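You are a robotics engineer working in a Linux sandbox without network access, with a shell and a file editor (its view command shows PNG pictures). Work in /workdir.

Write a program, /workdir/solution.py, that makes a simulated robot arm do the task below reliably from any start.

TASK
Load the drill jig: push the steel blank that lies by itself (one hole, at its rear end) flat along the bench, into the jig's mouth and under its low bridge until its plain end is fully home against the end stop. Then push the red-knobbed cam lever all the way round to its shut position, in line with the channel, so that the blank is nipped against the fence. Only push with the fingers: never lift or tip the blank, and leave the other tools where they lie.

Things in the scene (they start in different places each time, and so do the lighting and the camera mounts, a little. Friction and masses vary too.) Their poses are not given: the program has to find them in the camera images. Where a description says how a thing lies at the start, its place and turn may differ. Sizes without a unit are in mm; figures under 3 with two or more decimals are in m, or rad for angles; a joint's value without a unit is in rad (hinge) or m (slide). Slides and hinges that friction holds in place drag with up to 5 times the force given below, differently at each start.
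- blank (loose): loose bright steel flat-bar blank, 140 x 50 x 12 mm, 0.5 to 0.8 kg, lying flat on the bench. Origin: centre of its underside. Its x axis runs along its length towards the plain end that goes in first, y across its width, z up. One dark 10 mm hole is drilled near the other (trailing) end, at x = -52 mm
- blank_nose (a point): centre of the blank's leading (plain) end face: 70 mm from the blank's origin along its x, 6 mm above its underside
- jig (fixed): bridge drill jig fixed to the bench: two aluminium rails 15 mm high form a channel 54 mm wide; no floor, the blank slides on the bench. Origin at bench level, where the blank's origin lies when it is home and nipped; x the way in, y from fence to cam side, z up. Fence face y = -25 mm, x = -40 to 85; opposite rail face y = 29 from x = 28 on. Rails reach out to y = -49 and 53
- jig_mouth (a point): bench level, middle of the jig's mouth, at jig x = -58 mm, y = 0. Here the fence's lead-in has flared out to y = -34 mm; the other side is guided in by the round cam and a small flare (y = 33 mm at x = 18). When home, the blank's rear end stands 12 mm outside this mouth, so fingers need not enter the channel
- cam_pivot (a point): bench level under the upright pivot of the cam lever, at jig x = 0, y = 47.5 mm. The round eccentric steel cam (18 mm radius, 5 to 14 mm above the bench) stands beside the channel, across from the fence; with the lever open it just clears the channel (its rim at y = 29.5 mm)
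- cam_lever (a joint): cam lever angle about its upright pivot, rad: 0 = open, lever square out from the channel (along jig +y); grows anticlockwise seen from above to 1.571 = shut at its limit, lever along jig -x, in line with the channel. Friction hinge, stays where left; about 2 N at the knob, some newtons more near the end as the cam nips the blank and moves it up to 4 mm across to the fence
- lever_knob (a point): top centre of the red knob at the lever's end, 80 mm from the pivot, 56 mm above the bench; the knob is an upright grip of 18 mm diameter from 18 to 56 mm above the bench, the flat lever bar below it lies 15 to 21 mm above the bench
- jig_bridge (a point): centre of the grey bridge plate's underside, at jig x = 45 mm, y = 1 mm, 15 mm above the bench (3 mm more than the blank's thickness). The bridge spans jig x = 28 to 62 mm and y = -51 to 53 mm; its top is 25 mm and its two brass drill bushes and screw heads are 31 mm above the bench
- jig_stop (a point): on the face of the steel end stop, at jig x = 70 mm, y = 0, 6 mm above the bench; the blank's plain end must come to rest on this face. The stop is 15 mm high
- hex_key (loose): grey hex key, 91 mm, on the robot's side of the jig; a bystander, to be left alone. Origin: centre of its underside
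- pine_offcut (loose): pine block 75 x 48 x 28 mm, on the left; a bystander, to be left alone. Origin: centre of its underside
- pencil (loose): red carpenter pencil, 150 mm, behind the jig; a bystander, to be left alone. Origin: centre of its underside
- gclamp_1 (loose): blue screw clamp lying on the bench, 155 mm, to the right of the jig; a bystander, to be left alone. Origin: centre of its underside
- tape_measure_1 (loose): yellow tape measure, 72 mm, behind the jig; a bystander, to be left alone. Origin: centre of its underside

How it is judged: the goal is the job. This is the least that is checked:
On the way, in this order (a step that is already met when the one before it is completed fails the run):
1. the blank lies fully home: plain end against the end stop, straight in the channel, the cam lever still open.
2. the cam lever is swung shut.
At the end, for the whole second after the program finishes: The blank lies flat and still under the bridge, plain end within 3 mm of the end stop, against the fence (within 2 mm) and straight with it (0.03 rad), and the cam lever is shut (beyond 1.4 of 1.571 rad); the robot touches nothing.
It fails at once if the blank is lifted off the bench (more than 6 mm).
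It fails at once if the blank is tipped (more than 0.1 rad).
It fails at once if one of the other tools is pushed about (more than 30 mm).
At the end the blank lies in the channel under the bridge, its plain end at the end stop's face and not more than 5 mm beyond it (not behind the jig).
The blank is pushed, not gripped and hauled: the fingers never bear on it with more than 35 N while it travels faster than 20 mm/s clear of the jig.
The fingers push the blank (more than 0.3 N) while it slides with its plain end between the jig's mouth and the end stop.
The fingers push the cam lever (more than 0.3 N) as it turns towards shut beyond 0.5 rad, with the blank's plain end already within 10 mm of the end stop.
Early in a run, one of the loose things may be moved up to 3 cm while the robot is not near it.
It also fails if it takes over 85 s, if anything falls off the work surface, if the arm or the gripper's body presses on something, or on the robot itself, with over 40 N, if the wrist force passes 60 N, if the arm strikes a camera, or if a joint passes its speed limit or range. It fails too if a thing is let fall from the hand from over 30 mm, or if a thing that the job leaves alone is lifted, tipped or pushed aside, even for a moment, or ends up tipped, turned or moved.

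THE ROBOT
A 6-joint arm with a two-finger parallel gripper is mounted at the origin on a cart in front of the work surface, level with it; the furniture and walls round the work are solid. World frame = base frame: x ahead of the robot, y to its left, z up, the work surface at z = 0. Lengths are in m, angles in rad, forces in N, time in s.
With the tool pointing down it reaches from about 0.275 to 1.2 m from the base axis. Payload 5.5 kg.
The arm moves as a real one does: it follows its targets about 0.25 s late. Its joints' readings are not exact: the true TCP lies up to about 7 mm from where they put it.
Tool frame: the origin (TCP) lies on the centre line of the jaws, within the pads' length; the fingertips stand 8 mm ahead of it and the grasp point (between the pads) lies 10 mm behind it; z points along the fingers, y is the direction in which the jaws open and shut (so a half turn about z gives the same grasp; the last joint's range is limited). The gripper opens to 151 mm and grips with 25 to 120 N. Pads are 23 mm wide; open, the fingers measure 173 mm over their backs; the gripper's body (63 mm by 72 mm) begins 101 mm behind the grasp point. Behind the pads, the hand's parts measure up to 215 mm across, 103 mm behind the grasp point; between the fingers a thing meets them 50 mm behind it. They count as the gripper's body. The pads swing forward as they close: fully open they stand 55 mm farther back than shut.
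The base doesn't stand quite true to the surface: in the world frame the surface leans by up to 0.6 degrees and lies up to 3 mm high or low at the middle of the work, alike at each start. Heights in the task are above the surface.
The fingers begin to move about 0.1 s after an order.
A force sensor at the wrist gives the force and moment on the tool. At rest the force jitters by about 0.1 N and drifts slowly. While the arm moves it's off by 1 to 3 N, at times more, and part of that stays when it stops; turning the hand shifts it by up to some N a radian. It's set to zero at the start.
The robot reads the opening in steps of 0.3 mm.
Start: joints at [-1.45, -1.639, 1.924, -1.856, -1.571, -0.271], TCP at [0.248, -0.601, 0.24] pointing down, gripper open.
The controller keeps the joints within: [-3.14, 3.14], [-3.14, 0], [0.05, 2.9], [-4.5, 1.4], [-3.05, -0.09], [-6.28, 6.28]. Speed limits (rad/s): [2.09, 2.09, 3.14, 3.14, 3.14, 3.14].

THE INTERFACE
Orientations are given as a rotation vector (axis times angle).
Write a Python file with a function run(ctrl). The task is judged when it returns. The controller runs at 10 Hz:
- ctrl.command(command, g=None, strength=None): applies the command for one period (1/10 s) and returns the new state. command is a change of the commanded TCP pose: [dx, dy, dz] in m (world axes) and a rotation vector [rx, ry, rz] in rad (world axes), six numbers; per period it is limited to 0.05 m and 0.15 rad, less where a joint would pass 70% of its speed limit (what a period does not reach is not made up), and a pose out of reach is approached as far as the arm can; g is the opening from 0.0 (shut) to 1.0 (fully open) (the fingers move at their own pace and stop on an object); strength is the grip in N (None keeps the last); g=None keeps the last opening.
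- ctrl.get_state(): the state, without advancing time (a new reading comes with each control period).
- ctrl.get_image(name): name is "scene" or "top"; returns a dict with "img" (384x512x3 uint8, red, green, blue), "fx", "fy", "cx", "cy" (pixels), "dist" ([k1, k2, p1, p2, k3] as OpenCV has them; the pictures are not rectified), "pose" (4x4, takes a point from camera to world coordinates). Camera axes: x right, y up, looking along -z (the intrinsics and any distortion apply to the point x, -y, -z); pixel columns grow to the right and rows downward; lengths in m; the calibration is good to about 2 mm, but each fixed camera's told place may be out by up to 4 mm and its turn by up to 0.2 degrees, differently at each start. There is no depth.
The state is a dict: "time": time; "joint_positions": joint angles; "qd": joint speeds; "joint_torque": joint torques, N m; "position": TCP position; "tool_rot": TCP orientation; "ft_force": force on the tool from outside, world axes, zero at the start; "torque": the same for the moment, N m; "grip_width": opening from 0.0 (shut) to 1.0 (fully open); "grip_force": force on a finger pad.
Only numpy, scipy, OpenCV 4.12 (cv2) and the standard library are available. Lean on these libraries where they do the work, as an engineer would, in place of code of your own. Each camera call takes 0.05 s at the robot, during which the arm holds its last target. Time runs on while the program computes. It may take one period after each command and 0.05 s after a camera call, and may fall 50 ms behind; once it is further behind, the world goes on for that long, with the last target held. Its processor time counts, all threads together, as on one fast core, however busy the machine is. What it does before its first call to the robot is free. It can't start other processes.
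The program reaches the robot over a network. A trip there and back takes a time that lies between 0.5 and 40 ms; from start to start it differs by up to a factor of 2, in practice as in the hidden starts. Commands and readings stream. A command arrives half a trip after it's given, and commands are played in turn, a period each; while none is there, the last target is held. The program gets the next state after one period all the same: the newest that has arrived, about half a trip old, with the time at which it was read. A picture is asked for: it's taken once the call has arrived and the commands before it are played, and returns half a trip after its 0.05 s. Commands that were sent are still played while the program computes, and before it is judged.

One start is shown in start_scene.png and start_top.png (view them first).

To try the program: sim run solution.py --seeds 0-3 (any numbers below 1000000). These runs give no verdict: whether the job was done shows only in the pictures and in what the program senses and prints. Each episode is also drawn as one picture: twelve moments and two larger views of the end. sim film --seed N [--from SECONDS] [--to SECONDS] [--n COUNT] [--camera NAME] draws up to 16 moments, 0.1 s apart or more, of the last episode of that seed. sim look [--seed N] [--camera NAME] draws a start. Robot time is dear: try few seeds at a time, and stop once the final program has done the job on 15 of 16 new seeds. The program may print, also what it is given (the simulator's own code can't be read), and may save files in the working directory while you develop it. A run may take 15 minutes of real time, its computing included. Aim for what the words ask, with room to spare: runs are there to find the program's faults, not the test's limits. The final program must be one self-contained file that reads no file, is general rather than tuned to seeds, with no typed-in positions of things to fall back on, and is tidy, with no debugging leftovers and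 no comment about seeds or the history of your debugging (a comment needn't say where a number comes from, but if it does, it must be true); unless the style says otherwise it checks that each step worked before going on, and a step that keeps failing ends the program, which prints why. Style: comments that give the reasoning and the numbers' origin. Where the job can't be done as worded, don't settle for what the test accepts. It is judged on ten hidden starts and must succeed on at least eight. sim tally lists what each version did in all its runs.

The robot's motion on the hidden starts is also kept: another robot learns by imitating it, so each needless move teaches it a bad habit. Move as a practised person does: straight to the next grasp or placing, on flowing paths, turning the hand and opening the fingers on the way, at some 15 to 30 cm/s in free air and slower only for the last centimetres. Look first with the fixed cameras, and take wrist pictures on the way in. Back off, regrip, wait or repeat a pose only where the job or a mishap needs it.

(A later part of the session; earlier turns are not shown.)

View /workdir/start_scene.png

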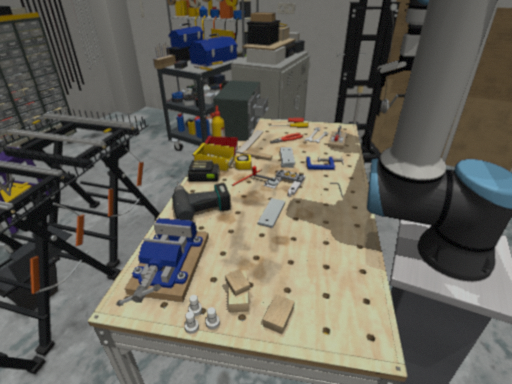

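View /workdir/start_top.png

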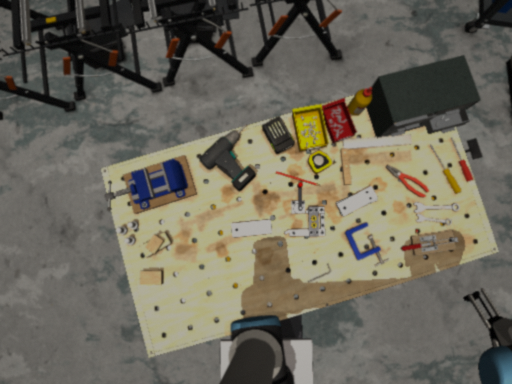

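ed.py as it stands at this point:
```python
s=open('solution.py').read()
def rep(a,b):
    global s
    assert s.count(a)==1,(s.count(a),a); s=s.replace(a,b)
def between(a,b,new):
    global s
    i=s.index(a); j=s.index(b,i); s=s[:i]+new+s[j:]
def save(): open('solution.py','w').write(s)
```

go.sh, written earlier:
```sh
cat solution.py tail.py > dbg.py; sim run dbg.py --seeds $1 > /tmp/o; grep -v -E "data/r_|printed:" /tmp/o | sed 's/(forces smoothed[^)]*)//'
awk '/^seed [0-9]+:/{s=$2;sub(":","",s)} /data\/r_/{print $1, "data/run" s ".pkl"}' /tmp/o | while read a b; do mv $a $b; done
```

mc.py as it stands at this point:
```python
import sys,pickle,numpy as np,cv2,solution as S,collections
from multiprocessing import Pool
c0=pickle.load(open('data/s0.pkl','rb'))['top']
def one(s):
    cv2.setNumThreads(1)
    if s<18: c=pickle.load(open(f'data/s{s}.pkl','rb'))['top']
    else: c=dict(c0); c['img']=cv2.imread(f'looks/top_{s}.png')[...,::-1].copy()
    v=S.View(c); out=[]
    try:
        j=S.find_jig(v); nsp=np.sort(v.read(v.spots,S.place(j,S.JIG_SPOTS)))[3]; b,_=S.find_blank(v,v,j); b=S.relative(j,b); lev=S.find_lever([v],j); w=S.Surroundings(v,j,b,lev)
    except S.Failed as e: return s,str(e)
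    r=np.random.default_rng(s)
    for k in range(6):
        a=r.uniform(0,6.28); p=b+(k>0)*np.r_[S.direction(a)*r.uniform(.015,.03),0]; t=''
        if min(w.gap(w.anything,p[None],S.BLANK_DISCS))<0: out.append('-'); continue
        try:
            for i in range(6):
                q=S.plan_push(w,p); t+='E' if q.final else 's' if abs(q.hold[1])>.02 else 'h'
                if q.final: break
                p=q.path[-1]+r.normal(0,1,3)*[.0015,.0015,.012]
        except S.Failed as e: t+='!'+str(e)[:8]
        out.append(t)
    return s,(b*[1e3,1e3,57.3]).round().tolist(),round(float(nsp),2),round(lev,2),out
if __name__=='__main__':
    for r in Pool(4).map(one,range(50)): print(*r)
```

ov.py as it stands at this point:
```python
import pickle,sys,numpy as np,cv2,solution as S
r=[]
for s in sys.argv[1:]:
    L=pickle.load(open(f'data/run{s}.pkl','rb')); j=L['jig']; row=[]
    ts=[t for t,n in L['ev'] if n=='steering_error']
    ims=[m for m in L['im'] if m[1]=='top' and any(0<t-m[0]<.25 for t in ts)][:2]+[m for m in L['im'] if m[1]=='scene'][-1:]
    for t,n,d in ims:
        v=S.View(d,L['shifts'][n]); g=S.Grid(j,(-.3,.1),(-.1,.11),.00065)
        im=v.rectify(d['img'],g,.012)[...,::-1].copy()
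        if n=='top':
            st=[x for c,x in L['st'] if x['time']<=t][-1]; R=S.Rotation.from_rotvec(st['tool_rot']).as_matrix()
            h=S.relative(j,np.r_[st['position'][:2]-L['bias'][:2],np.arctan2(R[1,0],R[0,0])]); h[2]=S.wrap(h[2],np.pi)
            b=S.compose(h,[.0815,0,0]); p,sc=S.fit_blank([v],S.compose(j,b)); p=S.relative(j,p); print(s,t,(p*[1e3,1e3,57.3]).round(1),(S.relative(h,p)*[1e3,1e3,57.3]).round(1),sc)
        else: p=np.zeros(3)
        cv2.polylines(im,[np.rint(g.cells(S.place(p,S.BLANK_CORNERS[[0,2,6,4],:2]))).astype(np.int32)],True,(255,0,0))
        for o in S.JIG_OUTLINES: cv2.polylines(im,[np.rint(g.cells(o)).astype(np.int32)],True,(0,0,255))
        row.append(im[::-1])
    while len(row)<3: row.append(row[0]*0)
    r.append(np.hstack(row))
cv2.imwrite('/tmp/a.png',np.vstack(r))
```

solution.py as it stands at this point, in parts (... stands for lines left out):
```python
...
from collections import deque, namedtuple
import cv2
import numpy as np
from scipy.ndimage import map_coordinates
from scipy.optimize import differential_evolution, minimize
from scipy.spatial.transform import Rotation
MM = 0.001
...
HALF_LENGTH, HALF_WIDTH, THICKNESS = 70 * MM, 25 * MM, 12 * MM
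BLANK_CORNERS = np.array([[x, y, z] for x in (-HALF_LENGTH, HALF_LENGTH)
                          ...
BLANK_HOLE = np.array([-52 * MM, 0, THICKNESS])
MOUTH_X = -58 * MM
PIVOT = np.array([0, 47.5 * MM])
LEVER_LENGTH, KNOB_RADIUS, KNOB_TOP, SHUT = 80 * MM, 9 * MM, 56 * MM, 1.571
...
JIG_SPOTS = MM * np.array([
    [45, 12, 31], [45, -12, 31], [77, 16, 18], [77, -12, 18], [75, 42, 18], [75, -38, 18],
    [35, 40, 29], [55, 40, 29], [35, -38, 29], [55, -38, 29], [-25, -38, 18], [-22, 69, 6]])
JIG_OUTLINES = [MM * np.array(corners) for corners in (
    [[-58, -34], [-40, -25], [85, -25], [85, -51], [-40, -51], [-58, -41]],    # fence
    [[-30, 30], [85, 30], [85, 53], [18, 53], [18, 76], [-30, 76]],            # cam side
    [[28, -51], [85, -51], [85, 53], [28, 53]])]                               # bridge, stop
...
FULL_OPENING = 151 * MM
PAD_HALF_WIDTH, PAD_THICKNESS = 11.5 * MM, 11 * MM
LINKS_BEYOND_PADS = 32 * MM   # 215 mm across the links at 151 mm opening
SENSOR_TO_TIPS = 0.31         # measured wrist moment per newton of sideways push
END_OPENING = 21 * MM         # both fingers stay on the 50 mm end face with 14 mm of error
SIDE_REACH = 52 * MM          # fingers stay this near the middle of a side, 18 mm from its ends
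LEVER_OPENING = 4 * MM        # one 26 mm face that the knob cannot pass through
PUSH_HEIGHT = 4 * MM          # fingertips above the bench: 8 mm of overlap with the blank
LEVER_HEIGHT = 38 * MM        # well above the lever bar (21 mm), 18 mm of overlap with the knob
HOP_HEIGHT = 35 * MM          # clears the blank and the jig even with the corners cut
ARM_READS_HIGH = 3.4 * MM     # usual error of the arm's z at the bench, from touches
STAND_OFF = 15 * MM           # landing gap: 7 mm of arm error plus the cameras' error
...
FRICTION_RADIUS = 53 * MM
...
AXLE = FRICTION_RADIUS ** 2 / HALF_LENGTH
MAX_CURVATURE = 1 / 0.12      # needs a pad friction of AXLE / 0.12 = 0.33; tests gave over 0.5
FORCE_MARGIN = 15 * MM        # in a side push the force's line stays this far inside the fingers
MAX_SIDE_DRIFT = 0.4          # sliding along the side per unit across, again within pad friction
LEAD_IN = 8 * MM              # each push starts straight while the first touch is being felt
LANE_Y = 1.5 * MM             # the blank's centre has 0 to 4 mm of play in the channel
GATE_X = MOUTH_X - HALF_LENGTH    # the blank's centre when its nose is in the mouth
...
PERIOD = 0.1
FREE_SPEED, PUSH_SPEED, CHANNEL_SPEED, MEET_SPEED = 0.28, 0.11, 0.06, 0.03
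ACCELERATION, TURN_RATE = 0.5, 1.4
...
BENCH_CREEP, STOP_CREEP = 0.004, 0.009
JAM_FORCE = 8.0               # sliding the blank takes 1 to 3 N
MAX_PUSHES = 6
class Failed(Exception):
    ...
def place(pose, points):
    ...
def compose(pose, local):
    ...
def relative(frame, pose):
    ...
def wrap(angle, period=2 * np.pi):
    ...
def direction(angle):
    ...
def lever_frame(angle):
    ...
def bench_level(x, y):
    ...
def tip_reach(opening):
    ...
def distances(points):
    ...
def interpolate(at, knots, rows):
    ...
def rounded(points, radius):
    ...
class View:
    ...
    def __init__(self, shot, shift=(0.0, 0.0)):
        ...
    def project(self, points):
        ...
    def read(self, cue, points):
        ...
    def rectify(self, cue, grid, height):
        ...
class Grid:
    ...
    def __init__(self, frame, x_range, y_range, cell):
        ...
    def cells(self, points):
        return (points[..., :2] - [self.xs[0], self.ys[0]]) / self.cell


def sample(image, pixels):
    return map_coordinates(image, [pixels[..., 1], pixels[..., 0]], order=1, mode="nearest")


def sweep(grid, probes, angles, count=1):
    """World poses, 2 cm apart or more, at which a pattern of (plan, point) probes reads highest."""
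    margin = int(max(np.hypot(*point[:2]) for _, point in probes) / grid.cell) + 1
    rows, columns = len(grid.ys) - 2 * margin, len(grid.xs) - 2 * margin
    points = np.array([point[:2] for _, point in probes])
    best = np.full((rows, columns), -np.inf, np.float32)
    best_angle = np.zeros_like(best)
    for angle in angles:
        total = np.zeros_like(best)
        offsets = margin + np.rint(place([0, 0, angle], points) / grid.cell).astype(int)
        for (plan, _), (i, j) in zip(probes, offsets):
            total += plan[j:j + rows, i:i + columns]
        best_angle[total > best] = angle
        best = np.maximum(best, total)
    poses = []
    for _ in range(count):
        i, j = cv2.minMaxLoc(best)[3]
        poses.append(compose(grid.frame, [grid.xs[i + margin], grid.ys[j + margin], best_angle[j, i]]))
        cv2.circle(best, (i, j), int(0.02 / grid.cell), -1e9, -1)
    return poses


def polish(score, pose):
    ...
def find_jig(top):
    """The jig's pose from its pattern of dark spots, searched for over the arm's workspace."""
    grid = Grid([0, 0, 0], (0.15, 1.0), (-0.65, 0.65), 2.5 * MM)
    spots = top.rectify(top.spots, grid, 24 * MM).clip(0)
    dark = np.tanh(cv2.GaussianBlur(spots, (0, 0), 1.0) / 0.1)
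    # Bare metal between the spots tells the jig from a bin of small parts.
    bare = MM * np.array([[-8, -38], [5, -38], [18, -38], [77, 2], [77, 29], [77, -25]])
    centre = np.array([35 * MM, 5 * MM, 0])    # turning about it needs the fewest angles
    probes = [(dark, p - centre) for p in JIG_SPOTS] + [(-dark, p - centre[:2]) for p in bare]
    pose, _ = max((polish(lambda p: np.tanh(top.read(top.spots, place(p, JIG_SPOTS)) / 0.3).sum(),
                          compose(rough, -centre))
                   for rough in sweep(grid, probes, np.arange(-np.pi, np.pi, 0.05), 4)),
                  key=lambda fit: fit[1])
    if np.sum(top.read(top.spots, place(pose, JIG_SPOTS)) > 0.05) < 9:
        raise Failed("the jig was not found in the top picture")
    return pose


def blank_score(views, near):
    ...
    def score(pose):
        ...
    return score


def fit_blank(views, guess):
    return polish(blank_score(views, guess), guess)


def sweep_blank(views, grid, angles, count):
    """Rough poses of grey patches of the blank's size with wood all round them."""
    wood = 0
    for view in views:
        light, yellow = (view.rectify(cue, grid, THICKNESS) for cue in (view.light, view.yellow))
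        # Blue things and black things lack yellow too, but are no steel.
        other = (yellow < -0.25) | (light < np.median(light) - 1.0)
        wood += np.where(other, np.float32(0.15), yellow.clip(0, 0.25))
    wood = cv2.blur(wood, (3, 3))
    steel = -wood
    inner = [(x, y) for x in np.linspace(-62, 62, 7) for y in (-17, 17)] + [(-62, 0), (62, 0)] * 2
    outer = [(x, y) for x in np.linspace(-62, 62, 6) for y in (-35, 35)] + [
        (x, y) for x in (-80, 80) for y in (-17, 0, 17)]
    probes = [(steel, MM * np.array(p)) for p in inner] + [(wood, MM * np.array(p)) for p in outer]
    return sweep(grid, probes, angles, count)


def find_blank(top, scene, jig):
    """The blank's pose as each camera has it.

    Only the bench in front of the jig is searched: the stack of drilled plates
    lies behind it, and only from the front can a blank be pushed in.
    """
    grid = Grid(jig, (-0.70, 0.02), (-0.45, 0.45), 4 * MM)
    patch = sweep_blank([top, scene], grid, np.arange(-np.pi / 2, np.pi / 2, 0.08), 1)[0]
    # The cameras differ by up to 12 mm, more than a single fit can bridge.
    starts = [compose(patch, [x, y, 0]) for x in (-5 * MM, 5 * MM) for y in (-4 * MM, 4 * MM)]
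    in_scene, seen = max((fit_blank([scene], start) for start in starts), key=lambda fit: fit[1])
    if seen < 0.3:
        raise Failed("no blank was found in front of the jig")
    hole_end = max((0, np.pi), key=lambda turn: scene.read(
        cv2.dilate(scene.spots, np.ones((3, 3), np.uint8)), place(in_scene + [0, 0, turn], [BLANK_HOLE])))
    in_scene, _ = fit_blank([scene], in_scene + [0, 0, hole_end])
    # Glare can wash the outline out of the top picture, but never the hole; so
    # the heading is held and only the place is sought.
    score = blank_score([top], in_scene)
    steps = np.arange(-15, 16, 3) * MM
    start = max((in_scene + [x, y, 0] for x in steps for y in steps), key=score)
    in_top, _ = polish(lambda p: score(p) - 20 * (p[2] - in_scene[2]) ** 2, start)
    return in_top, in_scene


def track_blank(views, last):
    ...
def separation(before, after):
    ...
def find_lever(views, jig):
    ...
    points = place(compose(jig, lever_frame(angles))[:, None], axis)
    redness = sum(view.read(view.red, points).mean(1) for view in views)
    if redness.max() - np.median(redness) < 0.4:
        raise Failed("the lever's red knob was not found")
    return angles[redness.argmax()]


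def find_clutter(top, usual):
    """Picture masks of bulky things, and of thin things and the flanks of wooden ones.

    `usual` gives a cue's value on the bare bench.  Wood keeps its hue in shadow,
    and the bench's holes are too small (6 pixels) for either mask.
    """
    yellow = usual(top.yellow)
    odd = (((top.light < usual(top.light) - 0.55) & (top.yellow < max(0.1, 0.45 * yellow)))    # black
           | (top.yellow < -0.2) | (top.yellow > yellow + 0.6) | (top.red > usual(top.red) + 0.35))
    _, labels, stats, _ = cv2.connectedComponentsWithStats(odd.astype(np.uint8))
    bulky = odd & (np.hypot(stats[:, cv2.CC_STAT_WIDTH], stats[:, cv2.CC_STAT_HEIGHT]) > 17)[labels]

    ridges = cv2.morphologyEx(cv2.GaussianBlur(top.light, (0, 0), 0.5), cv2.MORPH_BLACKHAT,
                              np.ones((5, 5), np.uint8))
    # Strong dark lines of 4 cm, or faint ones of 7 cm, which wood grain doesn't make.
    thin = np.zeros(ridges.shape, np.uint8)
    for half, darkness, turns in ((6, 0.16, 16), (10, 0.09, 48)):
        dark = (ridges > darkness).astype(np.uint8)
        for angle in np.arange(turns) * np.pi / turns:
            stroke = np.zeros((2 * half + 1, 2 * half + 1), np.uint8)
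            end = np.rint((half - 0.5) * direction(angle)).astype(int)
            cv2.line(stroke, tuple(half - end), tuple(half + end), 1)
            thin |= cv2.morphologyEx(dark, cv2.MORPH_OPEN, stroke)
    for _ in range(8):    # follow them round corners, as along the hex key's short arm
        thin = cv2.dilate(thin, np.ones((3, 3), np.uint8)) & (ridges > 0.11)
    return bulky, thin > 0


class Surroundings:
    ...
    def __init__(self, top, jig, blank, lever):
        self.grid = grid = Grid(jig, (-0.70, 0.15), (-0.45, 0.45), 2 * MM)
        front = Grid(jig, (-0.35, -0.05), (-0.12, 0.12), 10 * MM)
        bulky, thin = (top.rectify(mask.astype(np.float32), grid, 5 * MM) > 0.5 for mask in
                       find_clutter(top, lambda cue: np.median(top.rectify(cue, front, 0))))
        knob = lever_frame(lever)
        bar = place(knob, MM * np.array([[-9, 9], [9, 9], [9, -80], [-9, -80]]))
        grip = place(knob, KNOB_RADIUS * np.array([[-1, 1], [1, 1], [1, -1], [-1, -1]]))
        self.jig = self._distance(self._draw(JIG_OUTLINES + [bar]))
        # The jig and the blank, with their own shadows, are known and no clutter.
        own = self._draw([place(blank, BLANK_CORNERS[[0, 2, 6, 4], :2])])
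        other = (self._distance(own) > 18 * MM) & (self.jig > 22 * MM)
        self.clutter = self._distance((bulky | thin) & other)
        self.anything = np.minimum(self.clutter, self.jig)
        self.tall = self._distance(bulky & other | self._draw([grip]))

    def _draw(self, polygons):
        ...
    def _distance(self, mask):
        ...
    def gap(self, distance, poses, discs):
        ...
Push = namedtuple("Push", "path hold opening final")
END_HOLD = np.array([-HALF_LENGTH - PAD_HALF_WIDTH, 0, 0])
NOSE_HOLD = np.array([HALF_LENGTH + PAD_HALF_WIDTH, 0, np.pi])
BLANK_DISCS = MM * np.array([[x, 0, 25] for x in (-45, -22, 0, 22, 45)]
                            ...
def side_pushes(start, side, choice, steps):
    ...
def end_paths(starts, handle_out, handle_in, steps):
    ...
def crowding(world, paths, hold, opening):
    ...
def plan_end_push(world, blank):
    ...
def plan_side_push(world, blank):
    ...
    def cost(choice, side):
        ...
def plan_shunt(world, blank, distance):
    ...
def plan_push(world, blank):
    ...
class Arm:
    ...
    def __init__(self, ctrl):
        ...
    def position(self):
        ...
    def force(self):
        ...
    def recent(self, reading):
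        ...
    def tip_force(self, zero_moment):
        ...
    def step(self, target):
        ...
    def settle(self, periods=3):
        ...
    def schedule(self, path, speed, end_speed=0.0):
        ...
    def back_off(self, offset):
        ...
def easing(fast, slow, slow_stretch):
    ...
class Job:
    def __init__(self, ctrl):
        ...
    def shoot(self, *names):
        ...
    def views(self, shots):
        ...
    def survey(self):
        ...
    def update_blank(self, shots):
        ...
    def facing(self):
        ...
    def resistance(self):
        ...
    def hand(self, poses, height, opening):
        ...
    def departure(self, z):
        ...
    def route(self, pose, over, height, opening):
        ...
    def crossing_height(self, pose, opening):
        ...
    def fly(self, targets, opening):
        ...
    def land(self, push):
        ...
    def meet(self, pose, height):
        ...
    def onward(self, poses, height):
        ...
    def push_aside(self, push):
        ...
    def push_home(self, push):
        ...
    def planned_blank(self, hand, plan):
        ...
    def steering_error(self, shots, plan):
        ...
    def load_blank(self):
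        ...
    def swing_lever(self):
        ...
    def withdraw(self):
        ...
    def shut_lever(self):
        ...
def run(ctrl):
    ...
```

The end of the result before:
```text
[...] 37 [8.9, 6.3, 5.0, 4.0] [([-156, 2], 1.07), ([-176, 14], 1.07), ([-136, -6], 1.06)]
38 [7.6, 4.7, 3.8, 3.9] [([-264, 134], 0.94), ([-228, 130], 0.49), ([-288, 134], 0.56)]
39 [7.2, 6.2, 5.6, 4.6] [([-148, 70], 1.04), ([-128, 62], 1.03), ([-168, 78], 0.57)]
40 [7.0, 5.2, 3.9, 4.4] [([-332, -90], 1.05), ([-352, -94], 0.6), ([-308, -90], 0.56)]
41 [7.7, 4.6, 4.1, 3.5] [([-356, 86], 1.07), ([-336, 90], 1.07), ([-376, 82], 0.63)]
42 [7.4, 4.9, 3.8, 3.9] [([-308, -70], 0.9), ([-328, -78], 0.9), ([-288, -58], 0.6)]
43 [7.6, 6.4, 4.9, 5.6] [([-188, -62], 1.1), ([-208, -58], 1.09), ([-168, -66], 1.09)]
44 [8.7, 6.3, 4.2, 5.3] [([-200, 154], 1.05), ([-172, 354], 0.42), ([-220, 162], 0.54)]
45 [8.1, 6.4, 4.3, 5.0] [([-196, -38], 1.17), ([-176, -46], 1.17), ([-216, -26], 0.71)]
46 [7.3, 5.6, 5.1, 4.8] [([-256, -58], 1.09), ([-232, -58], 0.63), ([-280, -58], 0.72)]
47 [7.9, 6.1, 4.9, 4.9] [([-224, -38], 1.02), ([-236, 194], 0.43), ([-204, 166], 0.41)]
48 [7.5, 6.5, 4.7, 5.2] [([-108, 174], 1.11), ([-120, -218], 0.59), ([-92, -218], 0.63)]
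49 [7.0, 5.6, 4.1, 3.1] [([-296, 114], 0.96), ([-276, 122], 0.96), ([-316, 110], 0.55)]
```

```bash
cd /workdir; python3 - <<'E'
from ed import *
between("    spots = top.rectify(top.spots","    if np.sum(top.read(top.spots",'''    spots, yellow = (top.rectify(cue, grid, 22 * MM) for cue in (top.spots, top.yellow))
    dark = np.tanh(cv2.GaussianBlur(spots.clip(0), (0, 0), 1.0) / 0.1)
    # Bare metal between the spots, and brass round two, tell the jig from a bin of screws.
    not_bare = np.maximum(np.tanh(np.abs(yellow) / 0.4), dark)
    brass = np.tanh(yellow / 0.5)
    bare = [(-8, -38), (5, -38), (18, -38), (77, 2), (77, 29), (77, -25), (-20, 40), (-20, 52),
            (36, 28), (54, 28), (36, -27), (54, -27), (45, 47), (45, -46)]
    rings = [(x, y) for x in (39, 51) for y in (-12, 12)]
    centre = np.array([35 * MM, 5 * MM, 0])    # turning about it needs the fewest angles
    probes = [(plan, point - centre[:2]) for plan, points in (
        (dark, JIG_SPOTS[:, :2]), (-not_bare, MM * np.array(bare)), (brass, MM * np.array(rings)))
        for point in points]
    rough = compose(sweep(grid, probes, np.arange(-np.pi, np.pi, 0.05), 1)[0], -centre)
    pose, _ = polish(lambda p: np.tanh(top.read(top.spots, place(p, JIG_SPOTS)) / 0.5).sum(), rough)
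''')
rep("angles, count=1)","angles, count)")
rep('''    patch = sweep_blank([top, scene], grid, np.arange(-np.pi / 2, np.pi / 2, 0.08), 1)[0]
''','''    patches = sweep_blank([top, scene], grid, np.arange(-np.pi / 2, np.pi / 2, 0.08), 4)
    patch = max(patches, key=lambda pose: fit_blank([top], pose)[1] + fit_blank([scene], pose)[1])
''')
save()
E
cat > mg2.py <<'E'
import pickle,numpy as np,cv2,solution as S
c0=pickle.load(open('data/s0.pkl','rb'))
sw=S.sweep;mm=cv2.minMaxLoc;V=[]
def m(a): r=mm(a);V.append(round(r[1],1));return r
cv2.minMaxLoc=m
S.sweep=lambda g,p,a,c: sw(g,p,a,3)
for s in range(50):
    c=pickle.load(open(f'data/s{s}.pkl','rb'))['top'] if s<18 else dict(c0['top'],img=cv2.imread(f'looks/top_{s}.png')[...,::-1].copy())
    V.clear(); j=S.find_jig(S.View(c)); print(s,V[:2],j.round(2),end=' | ')
E
python3 mg2.py; echo; OMP_NUM_THREADS=1 python3 mc.py | grep -E '^(1|15|17|19|23|24|32|34|44|48) |!'; OMP_NUM_THREADS=1 python3 off.py $(for s in $(seq 0 17); do echo data/s$s.pkl; done) | cut -c1-75
```

```text
0 [12.5, 3.8] [ 0.45 -0.21 -1.8 ] | 1 [11.6, 2.8] [ 0.55 -0.1  -1.35] | 2 [12.4, 5.3] [ 0.45 -0.17 -1.77] | 3 [13.1, 4.5] [ 0.45 -0.12 -1.52] | 4 [14.0, 5.6] [ 0.54 -0.06 -1.78] | 5 [12.7, 5.0] [ 0.44 -0.18 -1.69] | 6 [12.1, 6.4] [ 0.47 -0.08 -1.63] | 7 [13.3, 4.7] [ 0.44 -0.05 -1.7 ] | 8 [12.1, 4.1] [ 0.43 -0.23 -1.43] | 9 [12.6, 5.0] [ 0.41 -0.21 -1.42] | 10 [11.8, 3.6] [ 0.48 -0.15 -1.75] | 11 [12.6, 5.2] [ 0.56 -0.12 -1.8 ] | 12 [12.4, 3.8] [ 0.54 -0.09 -1.73] | 13 [11.8, 3.2] [ 0.53 -0.08 -1.68] | 14 [12.8, 4.0] [ 0.45 -0.13 -1.39] | 15 [10.1, 4.1] [ 0.44 -0.1  -1.8 ] | 16 [13.3, 4.0] [ 0.53 -0.1  -1.64] | 17 [10.8, 2.8] [ 0.46 -0.16 -1.64] | 18 [12.3, 3.1] [ 0.51 -0.17 -1.76] | 19 [12.6, 4.4] [ 0.54 -0.12 -1.76] | 20 [9.0, 3.0] [ 0.52 -0.09 -1.53] | 21 [12.2, 4.6] [ 0.49 -0.11 -1.8 ] | 22 [13.1, 5.7] [ 0.45 -0.14 -1.5 ] | 23 [11.3, 3.4] [ 0.51 -0.06 -1.78] | 24 [12.8, 6.6] [ 0.45 -0.08 -1.56] | 25 [11.8, 3.7] [ 0.55 -0.04 -1.53] | 26 [10.8,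 3.4] [ 0.48 -0.19 -1.45] | 27 [12.3, 4.5] [ 0.42 -0.15 -1.68] | 28 [12.4, 4.1] [ 0.55 -0.09 -1.78] | 29 [11.0, 3.2] [ 0.59 -0.04 -1.5 ] | 30 [11.7, 5.7] [ 0.49 -0.2  -1.54] | 31 [12.2, 5.0] [ 0.5  -0.1  -1.52] | 32 [13.4, 6.5] [ 0.48 -0.02 -1.64] | 33 [13.1, 5.9] [ 0.48 -0.11 -1.67] | 34 [10.3, 2.8] [ 0.45 -0.21 -1.79] | 35 [12.4, 3.3] [ 0.53 -0.07 -1.34] | 36 [12.0, 3.6] [ 0.46 -0.1  -1.61] | 37 [13.0, 4.4] [ 0.46 -0.12 -1.49] | 38 [13.2, 5.9] [ 0.43 -0.11 -1.5 ] | 39 [13.4, 4.4] [ 0.45 -0.06 -1.65] | 40 [11.5, 3.1] [ 0.48 -0.15 -1.82] | 41 [12.6, 3.5] [ 0.46 -0.17 -1.41] | 42 [12.8, 3.9] [ 0.48 -0.06 -1.5 ] | 43 [12.3, 3.2] [ 0.55 -0.05 -1.74] | 44 [12.9, 4.5] [ 0.5  -0.12 -1.32] | 45 [12.6, 4.3] [ 0.54 -0.09 -1.39] | 46 [12.9, 4.8] [ 0.54 -0.13 -1.55] | 47 [12.5, 4.6] [ 0.61 -0.04 -1.72] | 48 [11.2, 2.7] [ 0.44 -0.04 -1.44] | 49 [12.2, 3.8] [ 0.46 -0.11 -1.53] | 
1 [-181.0, -83.0, -9.0] 0.22 0.2 ['sE', 'sE', 'sE', 'sE', 'sE', 'sE']
9 [-359.0, 220.0, 25.0] 0.2 -0.01 ['!another ', '!another ', '!another ', '!another ', '!another ', '!another ']
15 [-177.0, 51.0, 10.0] 0.11 0.15 ['sE', 'sE', 'sE', 'hsE', 'hsE', 'sE']
17 [-220.0, -26.0, -4.0] 0.2 0.25 ['sE', 'sE', 'E', 'sE', 'sE', 'sE']
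19 [-293.0, -68.0, 0.0] 0.2 0.08 ['sE', 'sE', 'sE', 'sE', 'sE', 'sE']
23 [-318.0, -13.0, 15.0] 0.18 0.24 ['sE', '!there is', 'E', 'sE', 'E', 'sE']
24 [-123.0, 133.0, -33.0] 0.21 0.27 ['sE', 'sE', 'sE', 'sE', 'sE', 'sE']
32 [-174.0, -16.0, 13.0] 0.22 0.26 ['hE', 'hsE', 'hsE', 'hsE', 'sE', 'sE']
34 [-311.0, 69.0, 15.0] 0.14 0.11 ['!another ', '!another ', '!another ', '!another ', '!another ', '!another ']
35 [-336.0, 290.0, 99.0] 0.2 0.27 ['!the blan', '!the blan', '!the blan', '-', '!the blan', '!the blan']
44 [-202.0, 156.0, -23.0] 0.25 0.23 ['sE', 'sE', 'sE', 'sE', 'hsE', 'sE']
48 [-107.0, 171.0, -23.0] 0.21 0.24 ['!there is', 'sE', 'sE', 'sE', 'sE', 'sE']
data/s0.pkl [-424.4   20.7   32.2] lev 0.18 [-8.2 -1.1] 0.63s  END R=125 [0
data/s1.pkl [-180.6  -83.    -9. ] lev 0.20 [3.7 2. ] 0.62s  o79 side->[-20
data/s2.pkl [-377.8  -26.4  -16.6] lev 0.11 [-6.   7.9] 0.65s  END R=154 [0
data/s3.pkl [-321.5   29.1  -26.6] lev 0.26 [2.8 2.9] 0.65s  END R=158 [0. 
data/s4.pkl [-108.2  -91.8   -8.4] lev 0.30 [ 4.5 -5. ] 0.65s  o21 side->[-
data/s5.pkl [-418.4   74.8  -24.4] lev 0.03 [ 4.9 -1.1] 0.67s  o81 side->[-
data/s6.pkl [-254.9   42.2   -7.9] lev 0.23 [3.4 0.2] 0.71s  END R=122 [0. 
data/s7.pkl [-219.1   49.9   21.4] lev 0.27 [-4.1  2.8] 0.69s  o73 side->[-
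data/s8.pkl [-375.3  122.7  -11.7] lev 0.05 [ 5.5 -1. ] 0.68s  END R=163 [0
data/s9.pkl [-359.2  219.6   25.3] lev 0.00 [-8.5  1.1] 0.79s  FAIL another
data/s10.pkl [-281.3  -82.    24.3] lev 0.13 [-1.6 -0.1] 0.78s  END R=140 [
data/s11.pkl [-310.1 -233.3   19.8] lev 0.36 [2.8 1.2] 0.66s  o80 side->[-3
data/s12.pkl [-199.8    3.8  -22.4] lev 0.32 [-1.4 -6.1] 0.81s  o68 side->[
data/s13.pkl [-251.4  -78.1  -30.6] lev 0.31 [-4.3 -1.9] 0.82s  o78 side->[
data/s14.pkl [-166.5  184.3  -26.1] lev 0.17 [ 2.8 -0.7] 0.80s  o33 side->[
data/s15.pkl [-176.5   51.1   10. ] lev 0.17 [-3.4 -1.1] 0.75s  o50 side->[
data/s16.pkl [-189.8   31.    23.4] lev 0.01 [0.2 9.8] 0.72s  o80 side->[-1
data/s17.pkl [-220.2  -25.8   -3.7] lev 0.25 [7.4 0.5] 0.88s  o80 side->[-2
```

```bash
cd /workdir; python3 - <<'E'
from ed import *
rep('''    patch = max(patches, key=lambda pose: fit_blank([top], pose)[1] + fit_blank([scene], pose)[1])
''','''
    def likeness(view, rough):
        pose, seen = fit_blank([view], rough)
        face = place(pose, [[x * MM, 0, THICKNESS] for x in range(-40, 61, 20)])
        return seen if view.read(view.yellow, face).mean() > -0.25 else 0    # blue has a fine outline too

    patch = max(patches, key=lambda rough: likeness(top, rough) + likeness(scene, rough))
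''')
save()
E
python3 - <<'E'
import pickle,numpy as np,cv2,solution as S
c0=pickle.load(open('data/s0.pkl','rb'))['top']; ims=[]
for s in (9,34,23,48,35,32):
    c=pickle.load(open(f'data/s{s}.pkl','rb'))['top'] if s<18 else dict(c0,img=cv2.imread(f'looks/top_{s}.png')[...,::-1].copy())
    v=S.View(c); j=S.find_jig(v); b=S.relative(j,S.find_blank(v,v,j)[0]); w=S.Surroundings(v,j,b,S.find_lever([v],j)); g=w.grid
    im=v.rectify(c['img'],g,.012)[...,::-1].copy(); im[w.clutter==0]=(0,255,0); im[w.tall==0]=(255,0,255)
    for q in (b,[S.GATE_X,0,0]): cv2.polylines(im,[np.rint(g.cells(S.place(q,S.BLANK_CORNERS[[0,2,6,4],:2]))).astype(np.int32)],True,(255,0,0))
    print(s,b,w.gap(w.clutter,np.array([[S.GATE_X,.0015,0]]),S.BLANK_DISCS))
    ims.append(cv2.resize(im[::-1][50:300,100:420],None,fx=2,fy=2))
cv2.imwrite('/tmp/a.png',np.vstack([np.hstack(ims[:3]),np.hstack(ims[3:])]))
E
```

View /tmp/a.png

```text
9 [-0.35912924  0.21958119  0.44121332] [-0.0106124]
34 [-0.31069437  0.0687142   0.25842641] [-0.0026062]
23 [-0.31786019 -0.01291824  0.25466289] [0.110969]
48 [-0.10667281  0.17148412 -0.40384606] [0.16960157]
35 [-0.28434978  0.12871938  0.05203397] [0.11323258]
32 [-0.17396974 -0.01585186  0.23080865] [0.1545752]
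```

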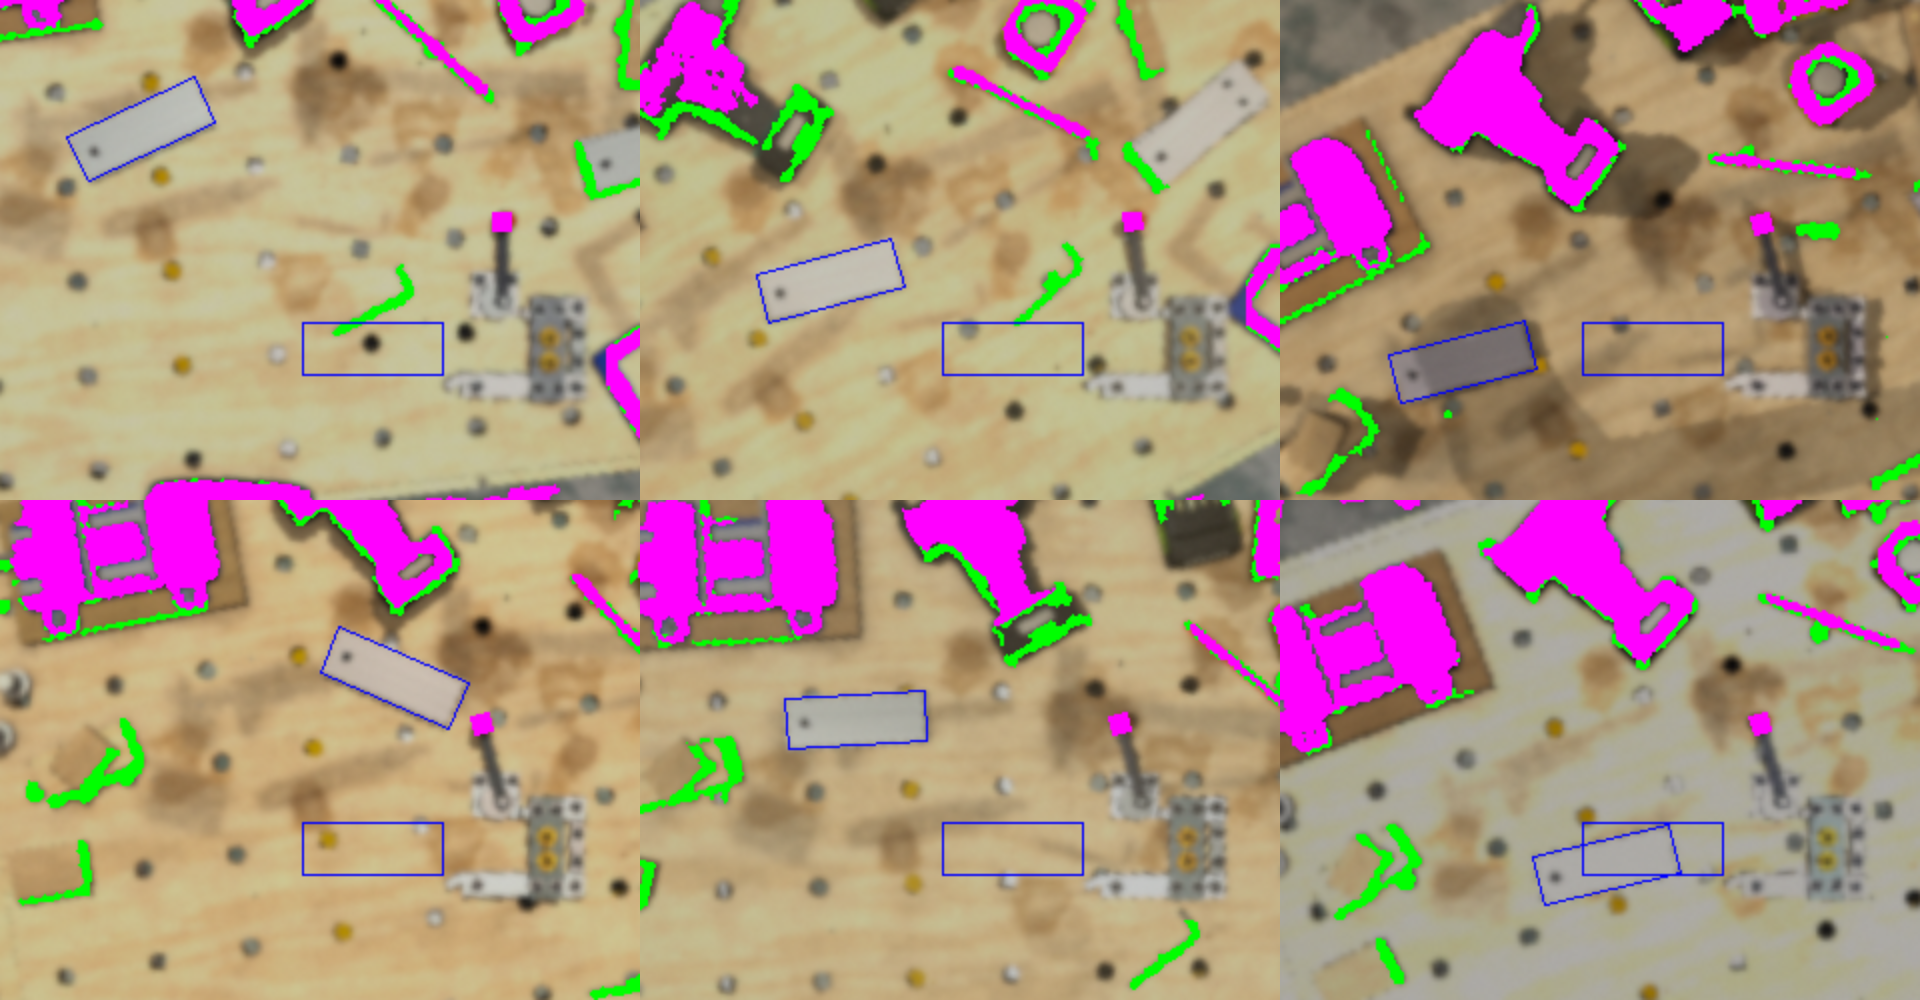

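```bash
cd /workdir; python3 - <<'E'
import pickle,numpy as np,cv2,solution as S
c0=pickle.load(open('data/s0.pkl','rb'))['top']
for s in (34,35,17,6,14,20,3,5,7,23,47,46):
    c=pickle.load(open(f'data/s{s}.pkl','rb'))['top'] if s<18 else dict(c0,img=cv2.imread(f'looks/top_{s}.png')[...,::-1].copy())
    v=S.View(c); l0=np.median(v.light[200:260,200:300]); y0=np.median(v.yellow[200:260,200:300])
    o=[]
    for w in (np.s_[165:190,228:258],np.s_[205:300,180:290]):
        l=v.light[w]-l0; m=cv2.erode((l<-.5).astype(np.uint8),np.ones((4,4)))>0
        o.append((np.percentile(l[m],[10,50,90]).round(2),np.percentile(v.yellow[w][m],[10,50,90]).round(2)) if m.sum()>25 else None)
    print(s,round(y0,2),*o)
E
```

```text
34 0.32 (array([-1.14, -0.99, -0.79]), array([0.12, 0.21, 0.28])) None
35 0.32 (array([-1.12, -0.94, -0.75]), array([0.11, 0.18, 0.26])) (array([-0.69, -0.66, -0.63]), array([0.31, 0.33, 0.35]))
17 0.4 (array([-1.26, -1.07, -0.85]), array([0.14, 0.25, 0.36])) None
6 0.19 (array([-1.26, -1.05, -0.82]), array([0.02, 0.12, 0.19])) None
14 0.32 (array([-1.53, -1.19, -0.85]), array([-0.02,  0.05,  0.09])) (array([-0.76, -0.71, -0.66]), array([0.32, 0.34, 0.36]))
20 0.31 (array([-0.97, -0.84, -0.7 ]), array([-0.14,  0.06,  0.12])) None
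3 0.29 (array([-1.63, -1.3 , -0.94]), array([-0.08,  0.04,  0.07])) (array([-1.  , -0.92, -0.88]), array([0.24, 0.29, 0.31]))
5 0.24 (array([-1.72, -1.25, -0.86]), array([0.  , 0.08, 0.12])) (array([-0.6 , -0.55, -0.52]), array([0.37, 0.39, 0.41]))
7 0.29 (array([-1.8 , -1.38, -1.09]), array([-0.06,  0.06,  0.1 ])) (array([-0.9 , -0.72, -0.53]), array([0.3 , 0.32, 0.35]))
23 0.37 (array([-1.61, -1.05, -0.77]), array([-0.01,  0.09,  0.4 ])) None
47 0.28 (array([-1.9 , -1.33, -0.96]), array([-0.1 ,  0.03,  0.08])) None
46 0.3 (array([-1.79, -1.33, -0.99]), array([-0.04,  0.07,  0.13])) (array([-0.62, -0.56, -0.53]), array([0.34, 0.36, 0.39]))
```

```bash
cd /workdir; python3 - <<'E'
from ed import *
rep("max(0.1, 0.45 * yellow)","max(0.1, 0.72 * yellow)")
rep('''    _, labels, stats, _ = cv2.connectedComponentsWithStats(odd.astype(np.uint8))
    bulky = odd & (np.hypot(stats[:, cv2.CC_STAT_WIDTH], stats[:, cv2.CC_STAT_HEIGHT]) > 17)[labels]
''','''    bulky = without_specks(odd, 17)
''')
rep("def find_clutter",'''def without_specks(mask, size):
    """A mask less its patches whose bounding boxes have a diagonal of `size` cells or under."""
    _, labels, stats, _ = cv2.connectedComponentsWithStats(mask.astype(np.uint8))
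    return mask & (np.hypot(stats[:, cv2.CC_STAT_WIDTH], stats[:, cv2.CC_STAT_HEIGHT]) > size)[labels]


def find_clutter''')
rep('''        self.clutter = self._distance((bulky | thin) & other)
''','''        clutter = without_specks((bulky | thin) & other, 12)
        self.clutter = self._distance(clutter)
''')
rep("self._distance(bulky & other | self","self._distance(bulky & clutter | self")
save()
E
OMP_NUM_THREADS=1 python3 mc.py | grep -E '!|ss'; bash go.sh 4;  bash go.sh 11-14
```

```text
9 [-359.0, 220.0, 25.0] 0.2 -0.01 ['!another ', '!another ', '!another ', '!another ', '!another ', '!another ']
34 [-311.0, 69.0, 15.0] 0.14 0.11 ['!another ', '!another ', '!another ', '!another ', '!another ', '!another ']
48 [-107.0, 171.0, -23.0] 0.21 0.24 ['!there is', 'sE', 'sE', 'sE', 'sE', 'sE']
seed 4: ran (28.12 s, 0.82 s of it while the program computed)
  peaks : {'wrist_N': 30.99, 'joint_speed': 0.48}
      0.0 survey   None ([-108.2, -91.8, -8.4], 'lev 0.30', [4.5, -5.0]) F0
      3.2 update_b 0.00010924117405927966 ([-108.3, -91.8, -8.5], [-0.1, 0.0, -0.0], 1.8) F2
      3.8 update_b 0.019716015269350642 ([-102.4, -72.9, -8.8], [5.8, 18.8, -0.3], 1.81) F3
      3.8 land     False ('aside', 21, [0.437, -0.027, 0.061], 'zb 3.4') F0
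      6.9 land     True ('aside', 21, [0.455, -0.034, 0.013], 'zb 3.3') F22
      7.8 meet     True [0.6 1.5 3.3] F1
      8.8 push_asi None [-161.7  -63.8   -8.8] F2
      8.8 update_b 0.0010561357566390762 ([-162.2, -63.5, -7.9], [-0.5, 0.3, 0.9], 1.5) F0
     11.1 land     True ('aside', 57, [0.458, 0.12, 0.02], 'zb 3.3') F3
     12.0 meet     True [2.5 0.8 3.3] F1
     13.1 push_asi None [-182.8    2.6   -0.5] F2
     13.1 update_b 0.0033204323686761707 ([-184.0, -0.4, -1.2], [-1.3, -3.1, -0.7], 1.22) F0
     15.3 land     True ('final', 21, [0.6, 0.215, 0.026], 'zb 3.3') F3
     16.1 meet     True [2.7 1.6 3.3] F2
     16.6 steering  ([0.1, 0.0], [-162.3, -4.0, 4.1], 1.11) F3
     20.7 push_hom True [1.2 1.5 0. ] F15
     22.9 meet     True [ 3.  -2.   3.3] F6
          stop at [-79.5  69.5]
     26.6 swing_le None  F33
    The blank is home and the lever is shut (seen at 1.56 rad).
seed 4 drawn, picture: /workdir/pics/film_29_4.png
1 run
seed 11: ran (27.6 s, 0.92 s of it while the program computed)
  peaks : {'wrist_N': 33.71, 'joint_speed': 0.44}
      0.0 survey   None ([-310.1, -233.3, 19.8], 'lev 0.36', [2.8, 1.2]) F0
      4.5 update_b 0.026716343289047872 ([-332.8, -247.3, 19.7], [-22.7, -14.1, -0.1], 1.94) F3
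      4.5 land     False ('aside', 80, [0.348, 0.182, 0.128], 'zb 3.4') F0
      7.6 land     True ('aside', 75, [0.344, 0.255, 0.005], 'zb 3.5') F23
      8.7 meet     True [7.2 0.8 3.5] F2
      9.9 push_asi None [-349.7 -182.1   53.4] F3
      9.9 update_b 0.0016681356923178776 ([-349.9, -183.7, 53.0], [-0.2, -1.7, -0.4], 1.31) F0
     12.2 land     True ('final', 21, [0.407, 0.339, 0.026], 'zb 3.5') F2
     13.0 meet     True [6.5 1.7 3.5] F2
     15.3 steering  ([0.1, 0.0], [-212.0, -30.1, 21.9], 0.99) F3
     16.2 steering  ([-0.4, 0.0], [-138.4, -0.4, 2.4], 0.97) F2
     20.0 push_hom True [1.5 1.5 0. ] F19
     22.2 meet     True [ 7.  -2.3  3.5] F10
          stop at [-80.3  67.9]
     26.0 swing_le None  F36
    The blank is home and the lever is shut (seen at 1.54 rad).
seed 12: ran (25.3 s, 1.93 s of it while the program computed)
  peaks : {'wrist_N': 26.88, 'joint_speed': 0.46}
      0.0 survey   None ([-199.9, 3.7, -22.5], 'lev 0.32', [-1.3, -6.1]) F0
      5.1 update_b 0.01626735339945073 ([-207.5, -10.6, -22.6], [-7.7, -14.3, -0.0], 1.52) F3
      5.1 land     False ('aside', 76, [0.516, 0.081, 0.129], 'zb 3.4') F0
      8.5 land     True ('aside', 77, [0.521, 0.14, 0.004], 'zb 3.2') F24
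      9.4 meet     True [ 1.6 -1.   3.2] F3
     10.1 push_asi None [-198.8   16.6  -10.8] F4
     10.1 update_b 0.0026133684674660637 ([-199.9, 14.2, -10.8], [-1.1, -2.4, 0.0], 1.08) F0
     12.3 land     True ('final', 21, [0.622, 0.189, 0.025], 'zb 3.2') F3
     13.1 meet     True [ 1.8 -0.4  3.2] F3
     13.6 steering  ([1.9, 0.0], [-177.0, 7.6, -6.8], 0.81) F3
     14.2 steering  ([-0.1, 0.0], [-138.5, 0.6, 1.1], 0.8) F2
     17.8 push_hom True [0.4 1.5 0. ] F13
     20.1 meet     True [ 2.3 -3.8  3.2] F3
          stop at [-79.9  68.8]
     23.8 swing_le None  F28
    The blank is home and the lever is shut (seen at 1.58 rad).
seed 13: ran (25.79 s, 1.42 s of it while the program computed)
  peaks : {'wrist_N': 31.5, 'joint_speed': 0.38}
      0.0 survey   None ([-251.4, -78.1, -30.7], 'lev 0.31', [-4.2, -1.9]) F0
      4.9 update_b 0.02830439702676493 ([-223.4, -81.8, -31.3], [28.1, -3.7, -0.6], 1.59) F3
      4.9 land     False ('aside', 72, [0.423, 0.139, 0.136], 'zb 3.4') F0
      8.1 land     True ('aside', 75, [0.43, 0.181, 0.005], 'zb 3.3') F28
      9.0 meet     True [ 1.3 -1.   3.3] F3
     10.2 push_asi None [-217.3    2.1   -0.3] F3
     10.2 update_b 0.004055155212668768 ([-219.5, -1.4, -1.0], [-2.1, -3.5, -0.7], 1.14) F0
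     12.5 land     True ('final', 21, [0.565, 0.232, 0.026], 'zb 3.3') F3
     13.3 meet     True [ 1.4 -0.1  3.3] F2
     13.8 steering  ([1.0, 0.0], [-194.1, -3.2, 1.5], 0.95) F3
     14.5 steering  ([-0.2, 0.0], [-134.0, 0.8, 1.0], 0.89) F3
     18.1 push_hom True [0.7 1.5 0. ] F20
     20.4 meet     True [ 1.6 -1.2  3.3] F9
          stop at [-79.5  68.8]
     24.2 swing_le None  F33
    The blank is home and the lever is shut (seen at 1.57 rad).
seed 14: ran (33.52 s, 1.86 s of it while the program computed)
  peaks : {'wrist_N': 28.39, 'joint_speed': 0.49}
      0.0 survey   None ([-166.5, 184.3, -26.1], 'lev 0.17', [2.8, -0.7]) F0
      4.8 update_b 0.021352574052519342 ([-158.4, 204.0, -26.0], [8.1, 19.7, 0.1], 1.59) F3
      4.8 land     False ('aside', 12, [0.616, -0.006, 0.143], 'zb 3.4') F0
      9.1 land     True ('aside', 21, [0.647, 0.153, 0.014], 'zb 3.4') F18
     10.0 meet     True [-0.5 -1.8  3.4] F3
     10.7 push_asi None [-131.4  190.9  -26. ] F2
     10.7 update_b 0.0022971588365544005 ([-131.9, 191.7, -24.1], [-0.5, 0.8, 1.9], 1.55) F0
     13.4 land     True ('aside', 23, [0.662, 0.012, 0.025], 'zb 3.4') F3
     14.1 meet     True [ 5.7 -3.2  3.4] F2
     16.6 push_asi None [-260.4    3.7   -1.2] F3
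     16.6 update_b 0.0040942100882557335 ([-257.2, 6.2, -1.3], [3.2, 2.5, -0.1], 1.09) F0
     18.8 land     True ('final', 21, [0.399, 0.212, 0.025], 'zb 3.4') F2
     19.6 meet     True [ 5.6 -2.6  3.4] F2
     20.2 steering  ([-0.9, 0.0], [-211.4, 5.6, -2.5], 1.11) F3
     21.1 steering  ([1.1, 0.3], [-136.9, 1.8, -0.4], 0.95) F3
     25.0 push_hom True [2.8 1.5 0. ] F28
     27.3 meet     True [ 6.9 -6.1  3.4] F10
          stop at [-82.   62.1]
     32.0 swing_le None  F30
    The blank is home and the lever is shut (seen at 1.59 rad).
seed 11 drawn, picture: /workdir/pics/film_33_11.png
seed 12 drawn, picture: /workdir/pics/film_33_12.png
seed 13 drawn, picture: /workdir/pics/film_33_13.png
seed 14 drawn, picture: /workdir/pics/film_33_14.png
4 run
```

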